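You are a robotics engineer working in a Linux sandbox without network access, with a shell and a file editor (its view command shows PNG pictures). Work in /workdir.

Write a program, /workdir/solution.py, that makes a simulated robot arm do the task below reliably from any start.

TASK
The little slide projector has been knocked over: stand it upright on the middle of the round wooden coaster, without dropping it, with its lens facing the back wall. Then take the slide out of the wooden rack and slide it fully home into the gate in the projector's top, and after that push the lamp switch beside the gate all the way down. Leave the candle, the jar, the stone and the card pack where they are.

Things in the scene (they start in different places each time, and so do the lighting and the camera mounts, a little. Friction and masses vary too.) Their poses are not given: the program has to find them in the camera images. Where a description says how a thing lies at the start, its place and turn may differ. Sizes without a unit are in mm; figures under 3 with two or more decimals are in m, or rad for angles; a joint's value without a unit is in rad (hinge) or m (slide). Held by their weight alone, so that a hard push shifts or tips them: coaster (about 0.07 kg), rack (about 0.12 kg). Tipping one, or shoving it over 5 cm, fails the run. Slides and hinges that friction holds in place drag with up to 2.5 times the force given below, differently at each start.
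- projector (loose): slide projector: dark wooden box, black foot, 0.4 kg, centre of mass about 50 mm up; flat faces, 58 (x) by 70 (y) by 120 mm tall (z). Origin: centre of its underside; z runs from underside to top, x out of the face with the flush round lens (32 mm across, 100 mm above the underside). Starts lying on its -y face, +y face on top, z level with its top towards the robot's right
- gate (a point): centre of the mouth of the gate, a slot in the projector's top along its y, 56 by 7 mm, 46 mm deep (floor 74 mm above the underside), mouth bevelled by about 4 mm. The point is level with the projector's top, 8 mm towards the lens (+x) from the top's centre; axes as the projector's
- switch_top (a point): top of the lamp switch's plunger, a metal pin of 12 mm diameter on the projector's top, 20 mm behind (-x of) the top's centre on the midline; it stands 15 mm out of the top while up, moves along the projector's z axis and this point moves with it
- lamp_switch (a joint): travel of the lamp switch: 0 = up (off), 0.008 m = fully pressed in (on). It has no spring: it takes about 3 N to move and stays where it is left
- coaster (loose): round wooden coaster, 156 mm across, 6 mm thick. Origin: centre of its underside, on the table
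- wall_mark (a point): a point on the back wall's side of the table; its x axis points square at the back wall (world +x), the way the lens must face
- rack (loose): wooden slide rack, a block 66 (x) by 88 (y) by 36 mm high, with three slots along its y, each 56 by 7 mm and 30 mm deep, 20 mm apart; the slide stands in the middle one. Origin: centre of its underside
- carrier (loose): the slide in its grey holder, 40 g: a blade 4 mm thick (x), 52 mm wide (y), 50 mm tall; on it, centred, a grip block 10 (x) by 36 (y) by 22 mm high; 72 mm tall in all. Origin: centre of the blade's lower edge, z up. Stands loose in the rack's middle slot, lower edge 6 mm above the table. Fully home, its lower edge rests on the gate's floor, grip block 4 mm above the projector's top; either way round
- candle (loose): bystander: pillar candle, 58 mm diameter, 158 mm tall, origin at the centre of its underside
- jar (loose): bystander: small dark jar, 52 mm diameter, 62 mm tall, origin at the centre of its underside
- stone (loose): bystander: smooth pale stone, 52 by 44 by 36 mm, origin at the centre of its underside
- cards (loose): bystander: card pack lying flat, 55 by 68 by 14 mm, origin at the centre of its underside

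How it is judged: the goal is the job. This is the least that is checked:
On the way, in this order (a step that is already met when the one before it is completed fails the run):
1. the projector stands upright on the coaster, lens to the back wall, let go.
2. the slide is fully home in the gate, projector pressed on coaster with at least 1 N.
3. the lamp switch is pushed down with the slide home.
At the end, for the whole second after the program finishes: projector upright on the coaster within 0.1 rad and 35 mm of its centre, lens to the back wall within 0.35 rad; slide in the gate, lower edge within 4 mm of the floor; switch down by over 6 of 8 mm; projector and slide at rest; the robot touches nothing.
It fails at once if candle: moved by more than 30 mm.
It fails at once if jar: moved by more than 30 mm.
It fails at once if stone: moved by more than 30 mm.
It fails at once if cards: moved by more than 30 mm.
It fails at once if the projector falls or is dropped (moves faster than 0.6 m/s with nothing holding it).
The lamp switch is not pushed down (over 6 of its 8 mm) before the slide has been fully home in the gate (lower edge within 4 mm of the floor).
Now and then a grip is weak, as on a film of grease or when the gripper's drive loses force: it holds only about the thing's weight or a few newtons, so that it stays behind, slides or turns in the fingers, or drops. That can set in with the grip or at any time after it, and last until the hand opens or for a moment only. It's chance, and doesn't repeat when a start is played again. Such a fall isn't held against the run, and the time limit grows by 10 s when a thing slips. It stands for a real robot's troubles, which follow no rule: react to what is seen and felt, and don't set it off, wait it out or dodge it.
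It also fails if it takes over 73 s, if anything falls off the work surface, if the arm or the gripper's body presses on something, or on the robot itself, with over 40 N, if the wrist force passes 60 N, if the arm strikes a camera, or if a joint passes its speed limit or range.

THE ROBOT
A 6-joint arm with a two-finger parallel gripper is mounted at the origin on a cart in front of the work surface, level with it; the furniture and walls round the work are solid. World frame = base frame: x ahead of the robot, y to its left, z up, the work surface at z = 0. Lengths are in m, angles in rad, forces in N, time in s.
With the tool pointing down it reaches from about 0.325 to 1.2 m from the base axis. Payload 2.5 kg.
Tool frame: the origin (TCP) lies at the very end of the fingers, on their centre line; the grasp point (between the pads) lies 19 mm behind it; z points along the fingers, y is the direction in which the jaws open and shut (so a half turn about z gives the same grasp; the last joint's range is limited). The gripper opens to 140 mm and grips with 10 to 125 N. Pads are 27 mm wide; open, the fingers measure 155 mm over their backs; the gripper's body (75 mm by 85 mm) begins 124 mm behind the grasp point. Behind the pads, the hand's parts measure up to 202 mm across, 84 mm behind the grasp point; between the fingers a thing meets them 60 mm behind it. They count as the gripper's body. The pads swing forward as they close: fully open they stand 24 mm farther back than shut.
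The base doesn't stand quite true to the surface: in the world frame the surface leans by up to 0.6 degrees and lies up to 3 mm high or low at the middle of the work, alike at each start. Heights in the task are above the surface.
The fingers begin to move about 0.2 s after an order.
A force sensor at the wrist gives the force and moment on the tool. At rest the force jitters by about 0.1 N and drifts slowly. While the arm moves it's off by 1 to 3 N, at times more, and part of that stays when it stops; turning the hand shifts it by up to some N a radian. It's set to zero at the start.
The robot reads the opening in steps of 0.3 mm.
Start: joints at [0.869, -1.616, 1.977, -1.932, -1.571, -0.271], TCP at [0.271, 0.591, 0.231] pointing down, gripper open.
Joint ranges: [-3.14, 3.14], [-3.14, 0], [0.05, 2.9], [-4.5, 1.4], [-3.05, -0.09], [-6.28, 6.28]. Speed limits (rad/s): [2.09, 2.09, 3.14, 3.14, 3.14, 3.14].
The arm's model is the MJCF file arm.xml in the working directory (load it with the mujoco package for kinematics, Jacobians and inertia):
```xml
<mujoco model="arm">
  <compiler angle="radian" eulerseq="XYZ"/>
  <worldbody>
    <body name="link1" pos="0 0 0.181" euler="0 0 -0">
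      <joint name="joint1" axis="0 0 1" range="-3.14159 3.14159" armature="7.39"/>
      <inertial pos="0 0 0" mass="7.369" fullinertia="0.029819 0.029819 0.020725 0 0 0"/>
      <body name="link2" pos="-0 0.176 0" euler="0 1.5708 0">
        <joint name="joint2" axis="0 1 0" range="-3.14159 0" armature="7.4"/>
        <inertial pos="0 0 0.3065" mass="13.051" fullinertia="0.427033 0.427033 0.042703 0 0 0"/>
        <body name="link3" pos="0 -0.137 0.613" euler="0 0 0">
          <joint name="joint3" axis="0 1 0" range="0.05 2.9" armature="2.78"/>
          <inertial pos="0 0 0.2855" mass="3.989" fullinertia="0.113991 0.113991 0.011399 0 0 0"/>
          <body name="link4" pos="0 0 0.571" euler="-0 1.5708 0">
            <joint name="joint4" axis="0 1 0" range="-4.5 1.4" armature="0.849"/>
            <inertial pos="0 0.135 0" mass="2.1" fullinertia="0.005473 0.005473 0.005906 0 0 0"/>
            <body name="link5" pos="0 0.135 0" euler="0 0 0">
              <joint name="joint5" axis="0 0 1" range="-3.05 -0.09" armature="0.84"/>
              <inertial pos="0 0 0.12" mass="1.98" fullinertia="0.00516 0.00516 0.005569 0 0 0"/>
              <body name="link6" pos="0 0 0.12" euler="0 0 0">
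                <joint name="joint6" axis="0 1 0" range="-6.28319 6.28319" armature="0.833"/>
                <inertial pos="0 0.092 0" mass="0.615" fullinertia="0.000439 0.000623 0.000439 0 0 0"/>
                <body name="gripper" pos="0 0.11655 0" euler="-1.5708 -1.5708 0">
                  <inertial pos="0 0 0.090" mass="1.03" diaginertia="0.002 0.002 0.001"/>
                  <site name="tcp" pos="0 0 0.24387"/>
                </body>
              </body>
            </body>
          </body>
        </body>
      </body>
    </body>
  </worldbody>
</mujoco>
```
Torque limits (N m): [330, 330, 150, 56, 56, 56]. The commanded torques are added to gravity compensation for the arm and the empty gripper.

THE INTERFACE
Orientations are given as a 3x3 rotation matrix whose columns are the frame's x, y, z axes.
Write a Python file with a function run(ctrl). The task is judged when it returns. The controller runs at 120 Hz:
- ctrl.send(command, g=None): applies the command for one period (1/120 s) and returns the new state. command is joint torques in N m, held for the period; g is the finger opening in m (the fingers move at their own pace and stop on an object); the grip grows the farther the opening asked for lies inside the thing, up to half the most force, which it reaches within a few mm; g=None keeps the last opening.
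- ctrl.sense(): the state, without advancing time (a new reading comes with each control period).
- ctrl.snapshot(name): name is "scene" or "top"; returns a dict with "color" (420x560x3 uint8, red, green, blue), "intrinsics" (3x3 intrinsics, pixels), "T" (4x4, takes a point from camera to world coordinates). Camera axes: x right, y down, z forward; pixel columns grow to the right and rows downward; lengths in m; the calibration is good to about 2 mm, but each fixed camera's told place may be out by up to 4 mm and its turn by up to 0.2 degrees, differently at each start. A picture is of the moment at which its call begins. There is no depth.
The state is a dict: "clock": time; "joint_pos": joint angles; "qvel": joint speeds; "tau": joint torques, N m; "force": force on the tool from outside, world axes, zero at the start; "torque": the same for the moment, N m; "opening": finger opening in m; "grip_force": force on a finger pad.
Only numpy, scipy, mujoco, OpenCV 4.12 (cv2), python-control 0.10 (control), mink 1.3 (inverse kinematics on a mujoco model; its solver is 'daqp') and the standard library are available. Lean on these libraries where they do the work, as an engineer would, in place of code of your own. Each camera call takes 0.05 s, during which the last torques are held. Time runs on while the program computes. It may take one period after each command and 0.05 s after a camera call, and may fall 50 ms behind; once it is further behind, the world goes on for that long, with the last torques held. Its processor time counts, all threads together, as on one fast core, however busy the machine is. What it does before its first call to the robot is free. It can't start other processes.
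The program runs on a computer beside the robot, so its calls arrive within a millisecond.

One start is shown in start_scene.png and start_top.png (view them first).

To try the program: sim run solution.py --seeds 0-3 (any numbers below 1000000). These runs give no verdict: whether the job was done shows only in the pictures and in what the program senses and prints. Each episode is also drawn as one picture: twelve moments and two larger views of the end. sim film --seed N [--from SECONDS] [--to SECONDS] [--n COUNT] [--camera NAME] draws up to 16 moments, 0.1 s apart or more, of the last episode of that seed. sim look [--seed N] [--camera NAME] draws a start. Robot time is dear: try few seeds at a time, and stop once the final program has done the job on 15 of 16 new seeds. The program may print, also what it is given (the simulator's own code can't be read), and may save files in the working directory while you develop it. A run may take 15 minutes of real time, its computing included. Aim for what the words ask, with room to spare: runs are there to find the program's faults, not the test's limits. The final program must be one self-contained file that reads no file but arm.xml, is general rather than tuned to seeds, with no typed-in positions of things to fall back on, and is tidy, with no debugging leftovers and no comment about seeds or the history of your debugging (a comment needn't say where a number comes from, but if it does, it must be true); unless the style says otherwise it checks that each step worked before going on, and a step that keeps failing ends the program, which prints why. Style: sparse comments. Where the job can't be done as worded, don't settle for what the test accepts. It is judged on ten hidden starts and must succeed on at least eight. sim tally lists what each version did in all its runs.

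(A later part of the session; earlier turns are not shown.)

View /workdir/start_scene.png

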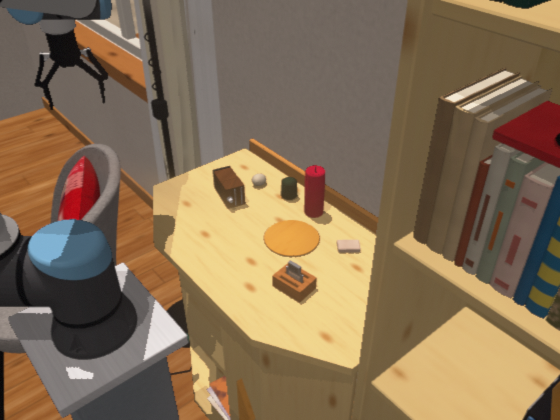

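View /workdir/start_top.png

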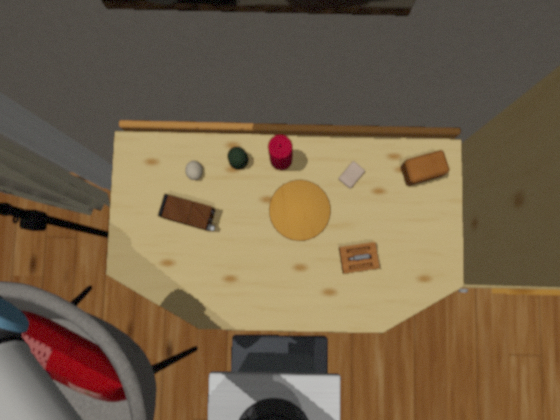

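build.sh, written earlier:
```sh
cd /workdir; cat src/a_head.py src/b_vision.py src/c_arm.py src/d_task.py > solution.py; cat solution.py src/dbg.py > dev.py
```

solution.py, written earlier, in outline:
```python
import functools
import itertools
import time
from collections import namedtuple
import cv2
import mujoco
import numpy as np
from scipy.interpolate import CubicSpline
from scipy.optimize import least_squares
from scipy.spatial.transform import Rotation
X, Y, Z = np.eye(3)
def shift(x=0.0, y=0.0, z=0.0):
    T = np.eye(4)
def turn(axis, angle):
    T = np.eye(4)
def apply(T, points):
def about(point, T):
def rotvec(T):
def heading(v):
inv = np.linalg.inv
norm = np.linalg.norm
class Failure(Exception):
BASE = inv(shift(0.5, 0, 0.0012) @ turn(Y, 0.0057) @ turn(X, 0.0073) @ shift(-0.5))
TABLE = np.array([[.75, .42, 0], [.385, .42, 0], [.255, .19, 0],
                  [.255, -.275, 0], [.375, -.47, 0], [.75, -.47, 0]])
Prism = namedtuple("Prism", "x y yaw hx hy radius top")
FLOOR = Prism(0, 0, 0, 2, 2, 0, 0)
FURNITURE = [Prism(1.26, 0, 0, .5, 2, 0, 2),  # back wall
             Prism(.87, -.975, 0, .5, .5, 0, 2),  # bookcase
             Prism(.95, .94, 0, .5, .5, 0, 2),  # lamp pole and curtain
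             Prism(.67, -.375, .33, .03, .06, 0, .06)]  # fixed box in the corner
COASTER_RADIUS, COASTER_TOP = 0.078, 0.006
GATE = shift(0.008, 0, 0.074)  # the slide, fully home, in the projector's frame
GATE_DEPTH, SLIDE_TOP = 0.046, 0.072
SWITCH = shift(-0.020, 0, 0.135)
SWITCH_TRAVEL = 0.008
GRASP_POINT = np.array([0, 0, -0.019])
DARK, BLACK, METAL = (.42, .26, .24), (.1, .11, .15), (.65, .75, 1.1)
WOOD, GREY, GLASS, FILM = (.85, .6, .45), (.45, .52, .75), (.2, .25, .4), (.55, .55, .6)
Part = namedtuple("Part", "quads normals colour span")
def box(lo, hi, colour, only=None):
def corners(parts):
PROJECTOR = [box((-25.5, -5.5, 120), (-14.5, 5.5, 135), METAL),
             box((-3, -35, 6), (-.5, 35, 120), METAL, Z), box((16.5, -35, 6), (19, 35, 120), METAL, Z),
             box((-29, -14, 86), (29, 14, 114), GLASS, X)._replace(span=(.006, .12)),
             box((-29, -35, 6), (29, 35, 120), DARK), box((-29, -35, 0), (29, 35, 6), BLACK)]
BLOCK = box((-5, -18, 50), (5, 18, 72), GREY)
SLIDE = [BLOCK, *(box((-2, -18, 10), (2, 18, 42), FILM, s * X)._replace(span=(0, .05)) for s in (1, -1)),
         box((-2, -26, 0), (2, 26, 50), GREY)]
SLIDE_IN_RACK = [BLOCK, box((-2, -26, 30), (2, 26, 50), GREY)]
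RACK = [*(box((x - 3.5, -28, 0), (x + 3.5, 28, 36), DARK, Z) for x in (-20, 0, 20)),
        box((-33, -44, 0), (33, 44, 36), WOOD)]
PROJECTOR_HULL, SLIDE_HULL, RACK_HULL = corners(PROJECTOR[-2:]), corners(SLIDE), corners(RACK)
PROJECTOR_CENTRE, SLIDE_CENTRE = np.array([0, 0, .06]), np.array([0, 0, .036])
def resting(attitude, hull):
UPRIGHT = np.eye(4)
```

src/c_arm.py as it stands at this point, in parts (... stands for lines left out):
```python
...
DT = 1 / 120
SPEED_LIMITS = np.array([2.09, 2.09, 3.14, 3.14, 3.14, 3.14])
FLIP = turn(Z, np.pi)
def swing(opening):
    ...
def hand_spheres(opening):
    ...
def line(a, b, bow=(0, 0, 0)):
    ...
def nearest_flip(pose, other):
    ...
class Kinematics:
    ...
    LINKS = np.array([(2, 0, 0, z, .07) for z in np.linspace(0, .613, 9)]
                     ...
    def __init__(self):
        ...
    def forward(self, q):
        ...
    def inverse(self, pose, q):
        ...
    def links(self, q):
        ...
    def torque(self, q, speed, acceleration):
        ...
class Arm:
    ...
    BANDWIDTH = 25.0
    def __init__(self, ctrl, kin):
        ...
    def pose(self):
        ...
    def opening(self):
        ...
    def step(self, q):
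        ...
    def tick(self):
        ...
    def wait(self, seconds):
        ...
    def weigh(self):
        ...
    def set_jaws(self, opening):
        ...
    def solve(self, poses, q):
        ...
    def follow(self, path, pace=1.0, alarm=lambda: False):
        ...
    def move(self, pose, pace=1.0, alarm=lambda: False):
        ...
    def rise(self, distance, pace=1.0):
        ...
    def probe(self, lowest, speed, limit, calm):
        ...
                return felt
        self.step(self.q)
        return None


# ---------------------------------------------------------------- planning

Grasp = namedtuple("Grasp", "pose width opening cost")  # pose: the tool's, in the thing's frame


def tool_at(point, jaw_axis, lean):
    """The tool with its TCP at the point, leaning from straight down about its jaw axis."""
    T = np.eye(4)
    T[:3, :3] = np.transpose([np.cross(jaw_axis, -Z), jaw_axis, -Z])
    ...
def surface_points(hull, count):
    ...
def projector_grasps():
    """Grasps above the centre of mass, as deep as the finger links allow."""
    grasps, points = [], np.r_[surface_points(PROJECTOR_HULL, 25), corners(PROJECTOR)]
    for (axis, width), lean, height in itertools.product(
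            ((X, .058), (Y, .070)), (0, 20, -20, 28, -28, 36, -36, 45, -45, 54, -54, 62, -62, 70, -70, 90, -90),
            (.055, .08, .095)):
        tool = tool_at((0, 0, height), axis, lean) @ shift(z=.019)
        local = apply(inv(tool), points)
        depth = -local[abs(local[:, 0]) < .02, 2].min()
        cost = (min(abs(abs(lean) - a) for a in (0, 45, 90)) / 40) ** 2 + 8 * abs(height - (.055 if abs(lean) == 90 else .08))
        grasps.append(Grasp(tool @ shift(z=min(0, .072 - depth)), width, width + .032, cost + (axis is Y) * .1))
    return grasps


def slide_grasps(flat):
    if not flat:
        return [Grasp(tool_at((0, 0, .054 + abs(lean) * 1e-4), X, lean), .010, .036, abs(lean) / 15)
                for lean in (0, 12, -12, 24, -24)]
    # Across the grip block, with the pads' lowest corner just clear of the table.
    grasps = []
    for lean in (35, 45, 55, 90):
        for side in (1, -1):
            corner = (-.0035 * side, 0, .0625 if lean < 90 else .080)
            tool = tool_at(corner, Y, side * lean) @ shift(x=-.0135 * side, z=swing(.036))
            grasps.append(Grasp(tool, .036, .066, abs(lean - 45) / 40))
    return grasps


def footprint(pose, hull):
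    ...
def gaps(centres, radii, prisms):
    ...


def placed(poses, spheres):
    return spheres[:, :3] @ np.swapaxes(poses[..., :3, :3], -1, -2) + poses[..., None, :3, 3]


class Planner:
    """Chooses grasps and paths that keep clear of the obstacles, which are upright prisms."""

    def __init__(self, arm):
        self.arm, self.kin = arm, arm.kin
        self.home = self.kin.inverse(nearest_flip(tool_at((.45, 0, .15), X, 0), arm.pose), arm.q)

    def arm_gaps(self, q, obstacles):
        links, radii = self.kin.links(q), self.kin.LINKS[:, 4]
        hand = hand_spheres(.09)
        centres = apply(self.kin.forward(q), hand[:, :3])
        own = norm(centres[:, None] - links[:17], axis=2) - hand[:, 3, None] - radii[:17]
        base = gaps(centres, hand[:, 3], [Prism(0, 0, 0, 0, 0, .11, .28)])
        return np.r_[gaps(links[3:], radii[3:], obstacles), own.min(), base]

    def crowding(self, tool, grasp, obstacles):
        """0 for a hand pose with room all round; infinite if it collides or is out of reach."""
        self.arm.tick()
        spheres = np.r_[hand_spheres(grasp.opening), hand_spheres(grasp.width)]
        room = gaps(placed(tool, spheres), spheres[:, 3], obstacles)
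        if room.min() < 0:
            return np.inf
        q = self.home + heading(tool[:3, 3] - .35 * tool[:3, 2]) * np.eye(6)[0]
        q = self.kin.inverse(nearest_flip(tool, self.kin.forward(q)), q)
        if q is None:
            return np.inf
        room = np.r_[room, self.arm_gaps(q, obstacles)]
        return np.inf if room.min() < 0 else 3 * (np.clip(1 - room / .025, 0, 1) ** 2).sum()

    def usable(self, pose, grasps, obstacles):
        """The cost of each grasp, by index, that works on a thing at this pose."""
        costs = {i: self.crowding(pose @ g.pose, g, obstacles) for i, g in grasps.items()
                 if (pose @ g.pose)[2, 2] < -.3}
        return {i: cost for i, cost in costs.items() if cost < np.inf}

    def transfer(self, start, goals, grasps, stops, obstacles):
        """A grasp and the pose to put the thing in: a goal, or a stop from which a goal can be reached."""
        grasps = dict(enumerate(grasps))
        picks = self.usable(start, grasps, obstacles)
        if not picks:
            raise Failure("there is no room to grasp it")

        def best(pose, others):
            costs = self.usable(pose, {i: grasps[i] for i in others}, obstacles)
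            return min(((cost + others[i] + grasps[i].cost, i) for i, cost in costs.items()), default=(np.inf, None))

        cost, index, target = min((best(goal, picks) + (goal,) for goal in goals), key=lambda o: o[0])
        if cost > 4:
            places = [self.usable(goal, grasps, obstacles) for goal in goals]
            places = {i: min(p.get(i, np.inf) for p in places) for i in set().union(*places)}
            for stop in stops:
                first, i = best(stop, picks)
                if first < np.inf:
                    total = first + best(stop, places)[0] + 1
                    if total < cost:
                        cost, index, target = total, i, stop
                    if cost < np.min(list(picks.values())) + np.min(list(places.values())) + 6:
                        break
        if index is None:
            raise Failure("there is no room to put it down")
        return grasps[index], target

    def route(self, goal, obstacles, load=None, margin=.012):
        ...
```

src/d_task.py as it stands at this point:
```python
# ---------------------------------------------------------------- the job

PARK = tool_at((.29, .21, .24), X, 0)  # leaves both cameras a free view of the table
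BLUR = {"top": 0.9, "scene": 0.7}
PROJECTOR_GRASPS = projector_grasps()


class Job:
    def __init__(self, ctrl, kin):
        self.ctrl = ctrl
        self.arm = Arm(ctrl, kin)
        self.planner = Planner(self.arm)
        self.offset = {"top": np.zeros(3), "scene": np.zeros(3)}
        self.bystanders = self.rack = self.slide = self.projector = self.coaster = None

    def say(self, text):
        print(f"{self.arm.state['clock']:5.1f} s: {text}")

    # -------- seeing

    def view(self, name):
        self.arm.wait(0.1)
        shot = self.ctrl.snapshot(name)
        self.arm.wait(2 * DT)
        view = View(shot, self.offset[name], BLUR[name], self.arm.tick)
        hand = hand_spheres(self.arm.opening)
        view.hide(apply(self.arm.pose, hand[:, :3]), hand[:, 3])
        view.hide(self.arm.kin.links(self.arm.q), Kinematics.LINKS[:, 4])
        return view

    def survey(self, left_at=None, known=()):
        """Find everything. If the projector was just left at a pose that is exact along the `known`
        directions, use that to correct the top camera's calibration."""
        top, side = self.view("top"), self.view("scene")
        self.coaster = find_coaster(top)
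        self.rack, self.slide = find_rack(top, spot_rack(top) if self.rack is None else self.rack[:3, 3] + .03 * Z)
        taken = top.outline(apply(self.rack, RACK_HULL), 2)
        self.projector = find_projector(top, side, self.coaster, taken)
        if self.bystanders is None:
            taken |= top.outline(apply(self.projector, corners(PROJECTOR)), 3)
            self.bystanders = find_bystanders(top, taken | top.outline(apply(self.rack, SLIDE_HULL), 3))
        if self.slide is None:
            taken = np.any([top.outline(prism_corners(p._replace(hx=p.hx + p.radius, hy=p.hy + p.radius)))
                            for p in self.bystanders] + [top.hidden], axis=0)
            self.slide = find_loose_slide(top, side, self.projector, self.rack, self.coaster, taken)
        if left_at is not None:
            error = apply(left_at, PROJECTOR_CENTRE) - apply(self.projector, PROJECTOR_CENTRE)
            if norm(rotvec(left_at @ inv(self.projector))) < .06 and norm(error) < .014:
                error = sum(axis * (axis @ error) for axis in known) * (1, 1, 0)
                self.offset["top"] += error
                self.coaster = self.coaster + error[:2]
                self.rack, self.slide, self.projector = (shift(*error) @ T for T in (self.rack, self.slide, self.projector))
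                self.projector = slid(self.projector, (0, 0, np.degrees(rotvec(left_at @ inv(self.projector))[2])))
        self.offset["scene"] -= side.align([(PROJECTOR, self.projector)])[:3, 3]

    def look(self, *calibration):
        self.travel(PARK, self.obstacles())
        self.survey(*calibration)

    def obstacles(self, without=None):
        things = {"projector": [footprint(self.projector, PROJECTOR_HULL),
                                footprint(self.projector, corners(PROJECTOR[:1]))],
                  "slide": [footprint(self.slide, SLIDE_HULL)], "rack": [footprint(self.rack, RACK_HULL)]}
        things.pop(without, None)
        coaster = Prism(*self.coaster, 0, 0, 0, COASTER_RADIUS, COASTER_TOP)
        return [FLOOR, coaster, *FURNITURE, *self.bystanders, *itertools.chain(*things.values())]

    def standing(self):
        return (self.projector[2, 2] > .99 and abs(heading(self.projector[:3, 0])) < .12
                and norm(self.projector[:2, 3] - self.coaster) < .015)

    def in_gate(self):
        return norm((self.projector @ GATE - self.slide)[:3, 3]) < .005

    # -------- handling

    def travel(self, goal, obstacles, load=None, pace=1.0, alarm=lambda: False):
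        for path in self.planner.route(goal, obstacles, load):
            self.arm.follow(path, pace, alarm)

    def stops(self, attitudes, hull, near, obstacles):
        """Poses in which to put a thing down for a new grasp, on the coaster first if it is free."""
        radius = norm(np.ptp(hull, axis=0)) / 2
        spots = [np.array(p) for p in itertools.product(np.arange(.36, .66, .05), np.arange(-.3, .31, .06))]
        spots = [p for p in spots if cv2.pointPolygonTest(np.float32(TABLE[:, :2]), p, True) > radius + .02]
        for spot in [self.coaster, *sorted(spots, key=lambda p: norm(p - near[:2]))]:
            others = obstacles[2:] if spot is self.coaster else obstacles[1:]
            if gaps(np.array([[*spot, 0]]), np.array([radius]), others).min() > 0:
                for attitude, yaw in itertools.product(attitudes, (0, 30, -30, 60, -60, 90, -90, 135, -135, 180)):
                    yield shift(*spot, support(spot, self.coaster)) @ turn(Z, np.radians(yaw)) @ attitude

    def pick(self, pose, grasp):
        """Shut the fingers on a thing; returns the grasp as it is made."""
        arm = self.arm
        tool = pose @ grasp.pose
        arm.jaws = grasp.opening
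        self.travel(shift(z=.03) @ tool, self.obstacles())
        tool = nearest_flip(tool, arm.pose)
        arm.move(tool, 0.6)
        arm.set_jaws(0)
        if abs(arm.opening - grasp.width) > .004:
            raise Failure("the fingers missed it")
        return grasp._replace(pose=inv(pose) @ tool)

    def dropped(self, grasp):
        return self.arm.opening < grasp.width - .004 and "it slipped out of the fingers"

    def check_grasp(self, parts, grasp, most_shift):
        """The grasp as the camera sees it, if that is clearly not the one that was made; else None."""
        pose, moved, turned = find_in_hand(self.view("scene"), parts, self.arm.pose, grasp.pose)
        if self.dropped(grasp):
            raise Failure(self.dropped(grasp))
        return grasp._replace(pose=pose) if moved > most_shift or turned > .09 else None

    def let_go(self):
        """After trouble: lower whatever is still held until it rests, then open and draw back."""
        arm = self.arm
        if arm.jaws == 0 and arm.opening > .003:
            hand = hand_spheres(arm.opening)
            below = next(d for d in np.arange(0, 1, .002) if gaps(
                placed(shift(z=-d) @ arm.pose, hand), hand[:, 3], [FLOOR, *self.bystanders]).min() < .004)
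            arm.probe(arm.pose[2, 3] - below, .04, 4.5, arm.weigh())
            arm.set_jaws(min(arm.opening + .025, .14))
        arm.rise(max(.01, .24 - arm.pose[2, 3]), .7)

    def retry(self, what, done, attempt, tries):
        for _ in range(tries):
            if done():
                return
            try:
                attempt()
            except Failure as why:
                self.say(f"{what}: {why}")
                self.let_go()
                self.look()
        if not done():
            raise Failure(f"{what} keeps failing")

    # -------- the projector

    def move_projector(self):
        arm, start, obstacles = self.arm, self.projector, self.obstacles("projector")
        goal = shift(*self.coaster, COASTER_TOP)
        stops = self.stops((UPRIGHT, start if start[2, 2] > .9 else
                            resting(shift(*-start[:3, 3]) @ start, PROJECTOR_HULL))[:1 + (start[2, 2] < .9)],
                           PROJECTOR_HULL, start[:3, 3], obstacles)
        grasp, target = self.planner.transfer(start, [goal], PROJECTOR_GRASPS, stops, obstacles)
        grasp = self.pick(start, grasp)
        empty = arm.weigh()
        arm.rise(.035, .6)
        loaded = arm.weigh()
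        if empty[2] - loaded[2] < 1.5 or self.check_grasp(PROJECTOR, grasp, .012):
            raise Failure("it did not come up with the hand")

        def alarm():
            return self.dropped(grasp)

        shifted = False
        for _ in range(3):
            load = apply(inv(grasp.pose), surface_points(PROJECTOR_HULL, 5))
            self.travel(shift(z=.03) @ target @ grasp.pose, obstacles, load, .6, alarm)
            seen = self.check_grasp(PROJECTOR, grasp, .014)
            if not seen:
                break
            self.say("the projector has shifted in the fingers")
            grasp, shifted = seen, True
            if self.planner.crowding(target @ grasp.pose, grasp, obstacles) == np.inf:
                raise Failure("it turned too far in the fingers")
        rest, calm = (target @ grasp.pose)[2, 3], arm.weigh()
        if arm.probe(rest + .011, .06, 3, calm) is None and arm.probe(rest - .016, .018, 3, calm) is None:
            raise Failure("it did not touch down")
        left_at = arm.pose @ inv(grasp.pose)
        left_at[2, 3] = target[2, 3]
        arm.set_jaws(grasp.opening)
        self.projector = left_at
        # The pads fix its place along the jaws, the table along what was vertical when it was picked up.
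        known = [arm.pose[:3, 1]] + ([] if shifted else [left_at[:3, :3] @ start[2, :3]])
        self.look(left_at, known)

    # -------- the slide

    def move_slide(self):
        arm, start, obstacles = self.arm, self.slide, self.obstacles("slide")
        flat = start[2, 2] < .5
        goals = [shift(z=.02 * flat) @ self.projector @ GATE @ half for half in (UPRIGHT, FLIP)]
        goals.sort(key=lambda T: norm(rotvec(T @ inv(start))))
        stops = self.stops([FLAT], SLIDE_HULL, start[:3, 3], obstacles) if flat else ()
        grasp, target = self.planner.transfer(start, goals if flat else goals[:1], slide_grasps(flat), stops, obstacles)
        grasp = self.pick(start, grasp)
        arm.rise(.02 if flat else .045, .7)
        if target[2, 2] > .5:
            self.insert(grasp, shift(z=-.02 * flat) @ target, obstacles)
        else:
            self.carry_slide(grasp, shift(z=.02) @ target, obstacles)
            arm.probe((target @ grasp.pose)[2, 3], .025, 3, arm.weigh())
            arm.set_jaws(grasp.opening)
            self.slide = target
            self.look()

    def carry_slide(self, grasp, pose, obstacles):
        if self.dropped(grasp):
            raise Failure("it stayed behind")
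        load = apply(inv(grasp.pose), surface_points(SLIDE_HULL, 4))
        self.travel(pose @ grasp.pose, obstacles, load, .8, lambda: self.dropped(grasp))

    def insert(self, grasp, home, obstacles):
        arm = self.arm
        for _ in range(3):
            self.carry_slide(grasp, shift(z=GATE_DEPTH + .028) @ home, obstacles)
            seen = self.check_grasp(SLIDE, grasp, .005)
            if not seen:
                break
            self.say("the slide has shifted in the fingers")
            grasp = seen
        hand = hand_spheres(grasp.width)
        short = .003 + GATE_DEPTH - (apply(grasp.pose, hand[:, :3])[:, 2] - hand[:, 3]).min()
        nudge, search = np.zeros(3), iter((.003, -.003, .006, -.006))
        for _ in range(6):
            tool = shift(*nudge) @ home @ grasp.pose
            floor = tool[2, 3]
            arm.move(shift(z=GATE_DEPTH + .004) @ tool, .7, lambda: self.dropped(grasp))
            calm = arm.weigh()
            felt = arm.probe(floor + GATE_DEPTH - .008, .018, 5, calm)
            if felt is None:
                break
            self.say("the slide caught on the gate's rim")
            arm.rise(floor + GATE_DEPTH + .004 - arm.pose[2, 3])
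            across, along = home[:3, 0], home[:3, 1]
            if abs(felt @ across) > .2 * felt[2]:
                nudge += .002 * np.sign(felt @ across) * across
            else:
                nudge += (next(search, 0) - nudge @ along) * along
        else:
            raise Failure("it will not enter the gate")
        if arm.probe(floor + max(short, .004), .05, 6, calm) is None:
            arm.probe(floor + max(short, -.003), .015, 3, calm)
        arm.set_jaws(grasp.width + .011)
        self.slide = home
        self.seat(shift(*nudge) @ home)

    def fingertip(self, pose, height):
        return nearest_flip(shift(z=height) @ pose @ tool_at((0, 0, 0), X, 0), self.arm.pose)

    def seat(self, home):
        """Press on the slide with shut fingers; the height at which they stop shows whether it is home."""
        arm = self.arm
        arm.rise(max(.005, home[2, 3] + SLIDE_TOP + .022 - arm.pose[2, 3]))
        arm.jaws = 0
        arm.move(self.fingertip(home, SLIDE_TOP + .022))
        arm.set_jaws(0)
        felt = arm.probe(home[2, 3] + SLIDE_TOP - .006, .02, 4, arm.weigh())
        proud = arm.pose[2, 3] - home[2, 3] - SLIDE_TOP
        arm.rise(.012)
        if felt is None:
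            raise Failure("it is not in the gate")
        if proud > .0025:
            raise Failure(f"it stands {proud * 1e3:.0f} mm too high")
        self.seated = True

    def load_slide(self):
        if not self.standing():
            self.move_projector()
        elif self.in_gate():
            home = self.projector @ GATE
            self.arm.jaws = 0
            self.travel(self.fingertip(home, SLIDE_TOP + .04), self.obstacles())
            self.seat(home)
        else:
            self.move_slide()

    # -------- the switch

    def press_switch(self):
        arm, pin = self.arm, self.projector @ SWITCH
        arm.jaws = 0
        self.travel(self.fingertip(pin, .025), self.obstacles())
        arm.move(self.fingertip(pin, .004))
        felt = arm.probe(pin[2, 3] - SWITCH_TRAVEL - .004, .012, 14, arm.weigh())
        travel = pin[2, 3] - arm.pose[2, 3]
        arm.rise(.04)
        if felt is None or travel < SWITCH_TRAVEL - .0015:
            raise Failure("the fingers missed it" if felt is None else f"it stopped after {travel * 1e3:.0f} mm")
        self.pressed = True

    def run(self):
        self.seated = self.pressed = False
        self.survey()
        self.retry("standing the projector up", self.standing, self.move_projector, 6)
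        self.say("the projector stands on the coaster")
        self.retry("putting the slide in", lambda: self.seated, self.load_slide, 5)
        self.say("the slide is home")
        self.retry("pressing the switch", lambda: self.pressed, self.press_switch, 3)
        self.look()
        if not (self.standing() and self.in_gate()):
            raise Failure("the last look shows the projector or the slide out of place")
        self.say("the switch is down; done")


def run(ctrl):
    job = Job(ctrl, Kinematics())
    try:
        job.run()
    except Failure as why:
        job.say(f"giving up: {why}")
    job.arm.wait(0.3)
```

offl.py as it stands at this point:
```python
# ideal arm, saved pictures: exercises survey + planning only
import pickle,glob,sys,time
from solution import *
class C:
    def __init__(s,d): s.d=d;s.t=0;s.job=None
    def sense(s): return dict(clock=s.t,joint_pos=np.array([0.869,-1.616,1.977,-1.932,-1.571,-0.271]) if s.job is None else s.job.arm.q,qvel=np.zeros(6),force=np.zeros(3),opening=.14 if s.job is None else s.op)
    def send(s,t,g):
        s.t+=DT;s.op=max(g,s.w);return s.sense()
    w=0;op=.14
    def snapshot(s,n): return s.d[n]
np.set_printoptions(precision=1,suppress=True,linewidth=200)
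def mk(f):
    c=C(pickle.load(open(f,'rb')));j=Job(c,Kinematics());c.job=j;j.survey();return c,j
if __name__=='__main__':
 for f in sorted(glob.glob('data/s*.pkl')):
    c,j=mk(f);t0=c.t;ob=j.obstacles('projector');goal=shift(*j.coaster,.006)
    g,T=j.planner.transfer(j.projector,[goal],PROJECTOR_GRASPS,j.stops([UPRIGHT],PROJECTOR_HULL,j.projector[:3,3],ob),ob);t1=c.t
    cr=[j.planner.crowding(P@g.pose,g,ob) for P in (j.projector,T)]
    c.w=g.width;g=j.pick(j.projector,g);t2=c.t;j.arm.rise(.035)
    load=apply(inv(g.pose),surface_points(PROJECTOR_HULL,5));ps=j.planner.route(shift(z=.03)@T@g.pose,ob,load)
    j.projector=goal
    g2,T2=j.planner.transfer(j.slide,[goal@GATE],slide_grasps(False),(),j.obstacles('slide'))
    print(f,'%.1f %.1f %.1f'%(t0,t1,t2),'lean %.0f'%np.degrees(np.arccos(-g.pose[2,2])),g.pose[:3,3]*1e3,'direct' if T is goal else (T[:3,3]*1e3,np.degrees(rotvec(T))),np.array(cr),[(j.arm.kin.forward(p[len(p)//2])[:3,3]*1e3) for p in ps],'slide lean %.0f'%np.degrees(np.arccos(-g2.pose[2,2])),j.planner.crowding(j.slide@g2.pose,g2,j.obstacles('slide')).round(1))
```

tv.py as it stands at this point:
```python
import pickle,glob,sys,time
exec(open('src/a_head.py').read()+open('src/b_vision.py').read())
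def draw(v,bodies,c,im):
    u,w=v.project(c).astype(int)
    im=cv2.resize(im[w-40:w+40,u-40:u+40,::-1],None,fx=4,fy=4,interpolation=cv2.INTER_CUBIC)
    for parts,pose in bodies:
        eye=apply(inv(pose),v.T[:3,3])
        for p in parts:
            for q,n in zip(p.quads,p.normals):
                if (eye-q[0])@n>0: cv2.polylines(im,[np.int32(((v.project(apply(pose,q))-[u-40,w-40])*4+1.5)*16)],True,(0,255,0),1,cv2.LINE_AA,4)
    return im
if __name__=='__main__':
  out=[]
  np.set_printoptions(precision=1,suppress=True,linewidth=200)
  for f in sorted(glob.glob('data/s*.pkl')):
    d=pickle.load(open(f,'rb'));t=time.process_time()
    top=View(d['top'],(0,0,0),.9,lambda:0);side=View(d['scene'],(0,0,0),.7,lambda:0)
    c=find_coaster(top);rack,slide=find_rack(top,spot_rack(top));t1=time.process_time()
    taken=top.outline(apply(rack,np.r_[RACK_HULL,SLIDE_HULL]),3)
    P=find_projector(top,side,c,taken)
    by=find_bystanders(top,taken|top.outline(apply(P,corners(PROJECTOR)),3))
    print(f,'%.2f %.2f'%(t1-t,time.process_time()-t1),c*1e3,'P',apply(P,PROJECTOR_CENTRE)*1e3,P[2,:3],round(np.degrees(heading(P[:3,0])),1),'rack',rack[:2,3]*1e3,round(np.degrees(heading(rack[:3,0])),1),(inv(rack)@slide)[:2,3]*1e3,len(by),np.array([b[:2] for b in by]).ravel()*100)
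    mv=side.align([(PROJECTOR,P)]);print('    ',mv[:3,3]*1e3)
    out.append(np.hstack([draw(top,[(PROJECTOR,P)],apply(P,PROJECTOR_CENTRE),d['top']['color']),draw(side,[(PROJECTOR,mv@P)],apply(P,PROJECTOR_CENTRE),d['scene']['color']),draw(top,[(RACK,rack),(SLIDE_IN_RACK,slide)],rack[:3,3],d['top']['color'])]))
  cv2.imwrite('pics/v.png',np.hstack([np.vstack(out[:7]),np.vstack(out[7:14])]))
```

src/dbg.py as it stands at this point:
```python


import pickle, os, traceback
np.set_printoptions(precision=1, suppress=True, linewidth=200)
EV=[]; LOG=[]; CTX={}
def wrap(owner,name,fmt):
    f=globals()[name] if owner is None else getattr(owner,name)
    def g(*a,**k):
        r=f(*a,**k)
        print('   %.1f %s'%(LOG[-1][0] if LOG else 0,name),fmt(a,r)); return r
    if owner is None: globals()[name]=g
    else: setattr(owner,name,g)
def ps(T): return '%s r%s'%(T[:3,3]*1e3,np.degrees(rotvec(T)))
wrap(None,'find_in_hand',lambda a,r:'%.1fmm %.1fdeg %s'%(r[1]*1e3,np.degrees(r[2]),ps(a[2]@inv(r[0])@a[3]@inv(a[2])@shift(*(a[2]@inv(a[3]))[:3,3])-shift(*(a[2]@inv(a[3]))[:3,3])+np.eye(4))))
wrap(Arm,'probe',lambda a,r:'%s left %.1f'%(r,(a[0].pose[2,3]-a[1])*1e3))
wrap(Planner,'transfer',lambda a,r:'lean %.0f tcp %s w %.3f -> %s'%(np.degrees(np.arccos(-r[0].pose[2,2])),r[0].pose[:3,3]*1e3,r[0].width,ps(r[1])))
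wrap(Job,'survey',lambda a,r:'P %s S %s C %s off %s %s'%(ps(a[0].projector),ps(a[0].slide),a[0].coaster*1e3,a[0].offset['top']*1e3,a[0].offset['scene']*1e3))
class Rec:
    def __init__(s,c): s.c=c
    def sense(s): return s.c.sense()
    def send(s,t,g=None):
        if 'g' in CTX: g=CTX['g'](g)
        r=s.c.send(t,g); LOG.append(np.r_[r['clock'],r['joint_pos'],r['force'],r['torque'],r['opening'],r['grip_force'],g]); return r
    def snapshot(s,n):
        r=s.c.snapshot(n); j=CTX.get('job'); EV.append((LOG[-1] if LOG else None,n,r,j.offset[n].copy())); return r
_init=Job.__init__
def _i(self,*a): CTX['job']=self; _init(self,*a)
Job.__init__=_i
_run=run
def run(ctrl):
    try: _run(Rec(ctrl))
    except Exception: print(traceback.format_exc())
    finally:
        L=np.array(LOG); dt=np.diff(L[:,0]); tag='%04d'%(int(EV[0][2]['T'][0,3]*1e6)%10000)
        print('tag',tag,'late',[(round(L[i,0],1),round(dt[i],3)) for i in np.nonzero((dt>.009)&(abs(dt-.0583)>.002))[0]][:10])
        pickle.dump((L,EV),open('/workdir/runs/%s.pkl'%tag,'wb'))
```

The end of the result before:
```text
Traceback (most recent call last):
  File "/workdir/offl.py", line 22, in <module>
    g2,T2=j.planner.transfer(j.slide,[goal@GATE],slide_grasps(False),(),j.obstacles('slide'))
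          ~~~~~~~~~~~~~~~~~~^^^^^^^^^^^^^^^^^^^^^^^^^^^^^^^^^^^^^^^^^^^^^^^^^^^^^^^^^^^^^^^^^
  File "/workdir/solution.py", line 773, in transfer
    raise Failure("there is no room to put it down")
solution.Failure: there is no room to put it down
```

```bash
cd /workdir; python - <<'E'
s=open('src/c_arm.py').read()
s=s.replace('''Grasp = namedtuple("Grasp", "pose width opening cost")  # pose: the tool's, in the thing's frame''','''# The tool's pose in the thing's frame; the finger openings to hold it, to approach it and to let it go.
Grasp = namedtuple("Grasp", "pose width opening release cost")''')
s=s.replace("""        cost = (min(abs(abs(lean) - a) for a in (0, 45, 90)) / 40) ** 2 + 8 * abs(height - (.055 if abs(lean) == 90 else .08))
        grasps.append(Grasp(tool @ shift(z=min(0, .072 - depth)), width, width + .032, cost + (axis is Y) * .1))""",
"""        cost = (min(abs(abs(lean) - a) for a in (0, 45, 90)) / 40) ** 2 + .1 * (axis is Y)
        cost += 8 * abs(height - (.055 if abs(lean) == 90 else .08))
        grasps.append(Grasp(tool @ shift(z=min(0, .072 - depth)), width, width + .032, width + .032, cost))""")
s=s.replace(".010, .036, abs",".010, .036, .021, abs").replace(".036, .066, abs",".036, .066, .058, abs")
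s=s.replace("def crowding(self, tool, grasp, obstacles):","def crowding(self, tool, openings, obstacles):")
s=s.replace("np.r_[hand_spheres(grasp.opening), hand_spheres(grasp.width)]","np.concatenate([hand_spheres(opening) for opening in openings])")
s=s.replace('''    def usable(self, pose, grasps, obstacles):
        """The cost of each grasp, by index, that works on a thing at this pose."""
        costs = {i: self.crowding(pose @ g.pose, g, obstacles) for i, g in grasps.items()
                 if (pose @ g.pose)[2, 2] < -.3}''','''    def usable(self, pose, grasps, obstacles, picking=False):
        """The cost of each grasp, by index, that works on a thing at this pose."""
        costs = {i: self.crowding(pose @ g.pose, (g.width, g.opening if picking else g.release), obstacles)
                 for i, g in grasps.items() if (pose @ g.pose)[2, 2] < -.3}''')
s=s.replace("picks = self.usable(start, grasps, obstacles)","picks = self.usable(start, grasps, obstacles, picking=True)")
s=s.replace("        if cost > 4:\n","        if cost > 4 and stops:\n")
open('src/c_arm.py','w').write(s)
s=open('src/d_task.py').read()
s=s.replace("crowding(target @ grasp.pose, grasp, obstacles)","crowding(target @ grasp.pose, [grasp.release], obstacles)")
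s=s.replace("arm.set_jaws(grasp.opening)","arm.set_jaws(grasp.release)").replace("arm.set_jaws(grasp.width + .011)","arm.set_jaws(grasp.release)")
s=s.replace("""        stops = self.stops((UPRIGHT, start if start[2, 2] > .9 else
                            resting(shift(*-start[:3, 3]) @ start, PROJECTOR_HULL))[:1 + (start[2, 2] < .9)],
                           PROJECTOR_HULL, start[:3, 3], obstacles)
""","""        lying = [] if start[2, 2] > .9 else [resting(turn(Z, -heading(-start[:3, 2]) + np.pi / 2) @ start, PROJECTOR_HULL)]
        stops = self.stops([UPRIGHT, *lying], PROJECTOR_HULL, start[:3, 3], obstacles)
""")
open('src/d_task.py','w').write(s)
E
sed -i 's/crowding(P@g.pose,g,ob)/crowding(P@g.pose,[g.opening],ob)/; s/g2.pose,g2,/g2.pose,[g2.opening],/' offl.py; sh build.sh; OMP_NUM_THREADS=1 python offl.py
```

```text
data/s000.pkl 0.5 0.6 3.9 lean 45 [-0.  -3.4 51.6] direct [0.3 0. ] [array([540.6,  93.1,  77.1])] slide lean 0 0.0
data/s001.pkl 0.6 0.6 4.1 lean 54 [  0.  -11.6  46.6] direct [0.1 0. ] [array([541.8,  41.8,  71. ])] slide lean 0 0.0
data/s002.pkl 0.5 0.5 6.0 lean 20 [ 0.  -6.3 62.7] direct [1.6 0. ] [array([474.6, 134. , 159.9]), array([432.6,  44.1, 240. ]), array([630.6, -45.7, 169.3])] slide lean 0 0.0
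data/s003.pkl 0.5 0.5 4.4 lean 45 [ 0.  -3.4 51.6] direct [0. 0.] [array([479.8, -37.3,  77.1])] slide lean 0 0.0
data/s004.pkl 0.5 0.6 3.8 lean 62 [  0.  -16.8  71.1] (array([ 592.6, -165.9,    6. ]), array([ 0.,  0., 60.])) [2.  1.7] [array([585. , 163. , 146.6]), array([656.4, -12.9, 240. ]), array([ 607.1, -174.3,  166.2])] slide lean 0 0.0
data/s005.pkl 0.5 0.5 3.7 lean 54 [  0.  -11.6  46.6] direct [0.2 0. ] [array([412.8,  30.9,  70.9])] slide lean 0 0.0
Traceback (most recent call last):
  File "/workdir/offl.py", line 16, in <module>
    c,j=mk(f);t0=c.t;ob=j.obstacles('projector');goal=shift(*j.coaster,.006)
        ~~^^^
  File "/workdir/offl.py", line 13, in mk
    c=C(pickle.load(open(f,'rb')));j=Job(c,Kinematics());c.job=j;j.survey();return c,j
                                                                 ~~~~~~~~^^
  File "/workdir/solution.py", line 843, in survey
    self.bystanders = find_bystanders(top, taken | top.outline(apply(self.rack, SLIDE_HULL), 3))
                      ~~~~~~~~~~~~~~~^^^^^^^^^^^^^^^^^^^^^^^^^^^^^^^^^^^^^^^^^^^^^^^^^^^^^^^^^^^
  File "/workdir/solution.py", line 322, in find_bystanders
    candle = find_round(top, (top.red > .6) & (top.blue > .1), .029, .158, "candle")
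  File "/workdir/solution.py", line 311, in find_round
    raise Failure(f"cannot find the {name}")
solution.Failure: cannot find the candle
```

```bash
cd /workdir; python - <<'E'
s=open('src/c_arm.py').read()
s=s.replace("room = np.r_[room, self.arm_gaps(q, obstacles)]","room = np.r_[room[2:], self.arm_gaps(q, obstacles)]")
s=s.replace('''"""Chooses grasps and paths that keep clear of the obstacles, which are upright prisms."""''','''"""Chooses grasps and paths that keep clear of the obstacles: prisms, table and coaster first."""''')
open('src/c_arm.py','w').write(s)
s=open('src/b_vision.py').read()
s=s.replace("(top.red > .6) & (top.blue > .1)","(top.red > .4) & (top.red + top.blue > .55)")
open('src/b_vision.py','w').write(s)
E
sh build.sh; OMP_NUM_THREADS=1 python offl.py;  sim run dev.py --seeds 3
```

```text
data/s000.pkl 0.5 0.6 4.0 lean 45 [  0.  -13.4  66.6] direct [0.4 0. ] [array([537.5,  81.3,  79.6])] slide lean 0 0.0
data/s001.pkl 0.6 0.6 4.0 lean 62 [  0.  -16.8  71.1] direct [0. 0.] [array([549.4,  37.8,  80.2])] slide lean 0 0.0
data/s002.pkl 0.5 0.5 6.0 lean 20 [ 0.  -6.3 62.7] direct [1.3 0.1] [array([474.6, 134. , 159.9]), array([432.6,  44.1, 240. ]), array([630.6, -45.7, 169.3])] slide lean 0 0.0
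data/s003.pkl 0.5 0.5 4.5 lean 45 [  0.  -13.4  66.6] direct [0. 0.] [array([480.1, -49.8,  79.6])] slide lean 0 0.0
data/s004.pkl 0.5 0.6 3.9 lean 62 [  0.  -16.8  71.1] (array([ 592.6, -165.9,    6. ]), array([ 0.,  0., 60.])) [1.9 1.7] [array([585. , 163. , 146.6]), array([656.4, -12.9, 240. ]), array([ 607.1, -174.3,  166.2])] slide lean 0 0.0
data/s005.pkl 0.5 0.5 3.7 lean 54 [  0.  -11.6  46.6] direct [0.4 0. ] [array([412.8,  30.9,  70.9])] slide lean 0 0.0
seed 3: ran (23.42 s)
  peaks (forces smoothed over 0.04 s; joint_speed as a share of its limit): {'wrist_N': 6.09, 'joint_speed': 0.65}
  printed:
       0.6 survey P [479.9 156.3  35. ] r[90.  2.  2.] S [ 508.5 -364.5    6. ] r[ 0.   0.  -1.4] C [ 477.4 -176. ] off [0. 0. 0.] [ 1.1 -1.2 -0.3]
       0.7 transfer lean 45 tcp [  0.  -13.4  66.6] w 0.058 -> [ 477.4 -176.     6. ] r[0. 0. 0.]
      5.2 s: standing the projector up: the hand met something
       5.9 probe [-0.5 -1.   5.3] left 16.9
       9.8 survey P [479.  154.5  35. ] r[90.   2.1  2.1] S [ 508.5 -364.5    6. ] r[ 0.   0.  -1.4] C [ 477.4 -176. ] off [0. 0. 0.] [ 1.3 -1.5 -0.5]
       9.8 transfer lean 45 tcp [  0.  -13.4  66.6] w 0.058 -> [ 477.4 -176.     6. ] r[0. 0. 0.]
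       14.0 find_in_hand 1.4mm 0.9deg [-0.1  1.3  1.4] r[ 0.9  0.  -0. ]
       16.7 find_in_hand 5.4mm 1.7deg [-0.   0.2 -4.9] r[ 1.7 -0.  -0. ]
       17.4 probe None left 0.0
       17.7 probe [0.9 3.  4.1] left 21.0
     20.7 s: standing the projector up: cannot find the projector
     21.8 s: giving up: cannot find the projector
    tag 0913 late []
seed 3 drawn, picture: /workdir/pics/film_16_3.png
1 run
Traceback (most recent call last):
  File "/workdir/offl.py", line 16, in <module>
    c,j=mk(f);t0=c.t;ob=j.obstacles('projector');goal=shift(*j.coaster,.006)
        ~~^^^
  File "/workdir/offl.py", line 13, in mk
    c=C(pickle.load(open(f,'rb')));j=Job(c,Kinematics());c.job=j;j.survey();return c,j
                                                                 ~~~~~~~~^^
  File "/workdir/solution.py", line 843, in survey
    self.bystanders = find_bystanders(top, taken | top.outline(apply(self.rack, SLIDE_HULL), 3))
                      ~~~~~~~~~~~~~~~^^^^^^^^^^^^^^^^^^^^^^^^^^^^^^^^^^^^^^^^^^^^^^^^^^^^^^^^^^^
  File "/workdir/solution.py", line 323, in find_bystanders
    jar = find_round(top, (top.red < .03) & (top.light < -.9) & ~taken, .026, .062, "jar")
  File "/workdir/solution.py", line 311, in find_round
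    raise Failure(f"cannot find the {name}")
solution.Failure: cannot find the jar
```

View /workdir/pics/film_16_3.png

```bash
cd /workdir; cat > pl.py <<'E'
import sys,pickle,numpy as np
from solution import *
import matplotlib; matplotlib.use('Agg'); import matplotlib.pyplot as plt
L,EV=pickle.load(open('runs/%s.pkl'%sys.argv[1],'rb'));k=Kinematics()
if len(sys.argv)>2: L=L[(L[:,0]>float(sys.argv[2]))&(L[:,0]<float(sys.argv[3]))]
t=L[:,0];P=np.array([k.forward(q)[:3,3] for q in L[:,1:7]])
f,a=plt.subplots(4,1,figsize=(16,11),sharex=True)
a[0].plot(t,P);a[1].plot(t,L[:,7:10]);a[1].set_ylim(-20,25);a[2].plot(t,L[:,10:13]);a[2].set_ylim(-2,2);a[3].plot(t,L[:,13]*1e3,t,L[:,14],t,L[:,15]*1e3)
for x in a:x.grid()
plt.tight_layout();plt.savefig('pics/p.png',dpi=90)
E
python pl.py 0913
```

View /workdir/pics/p.png

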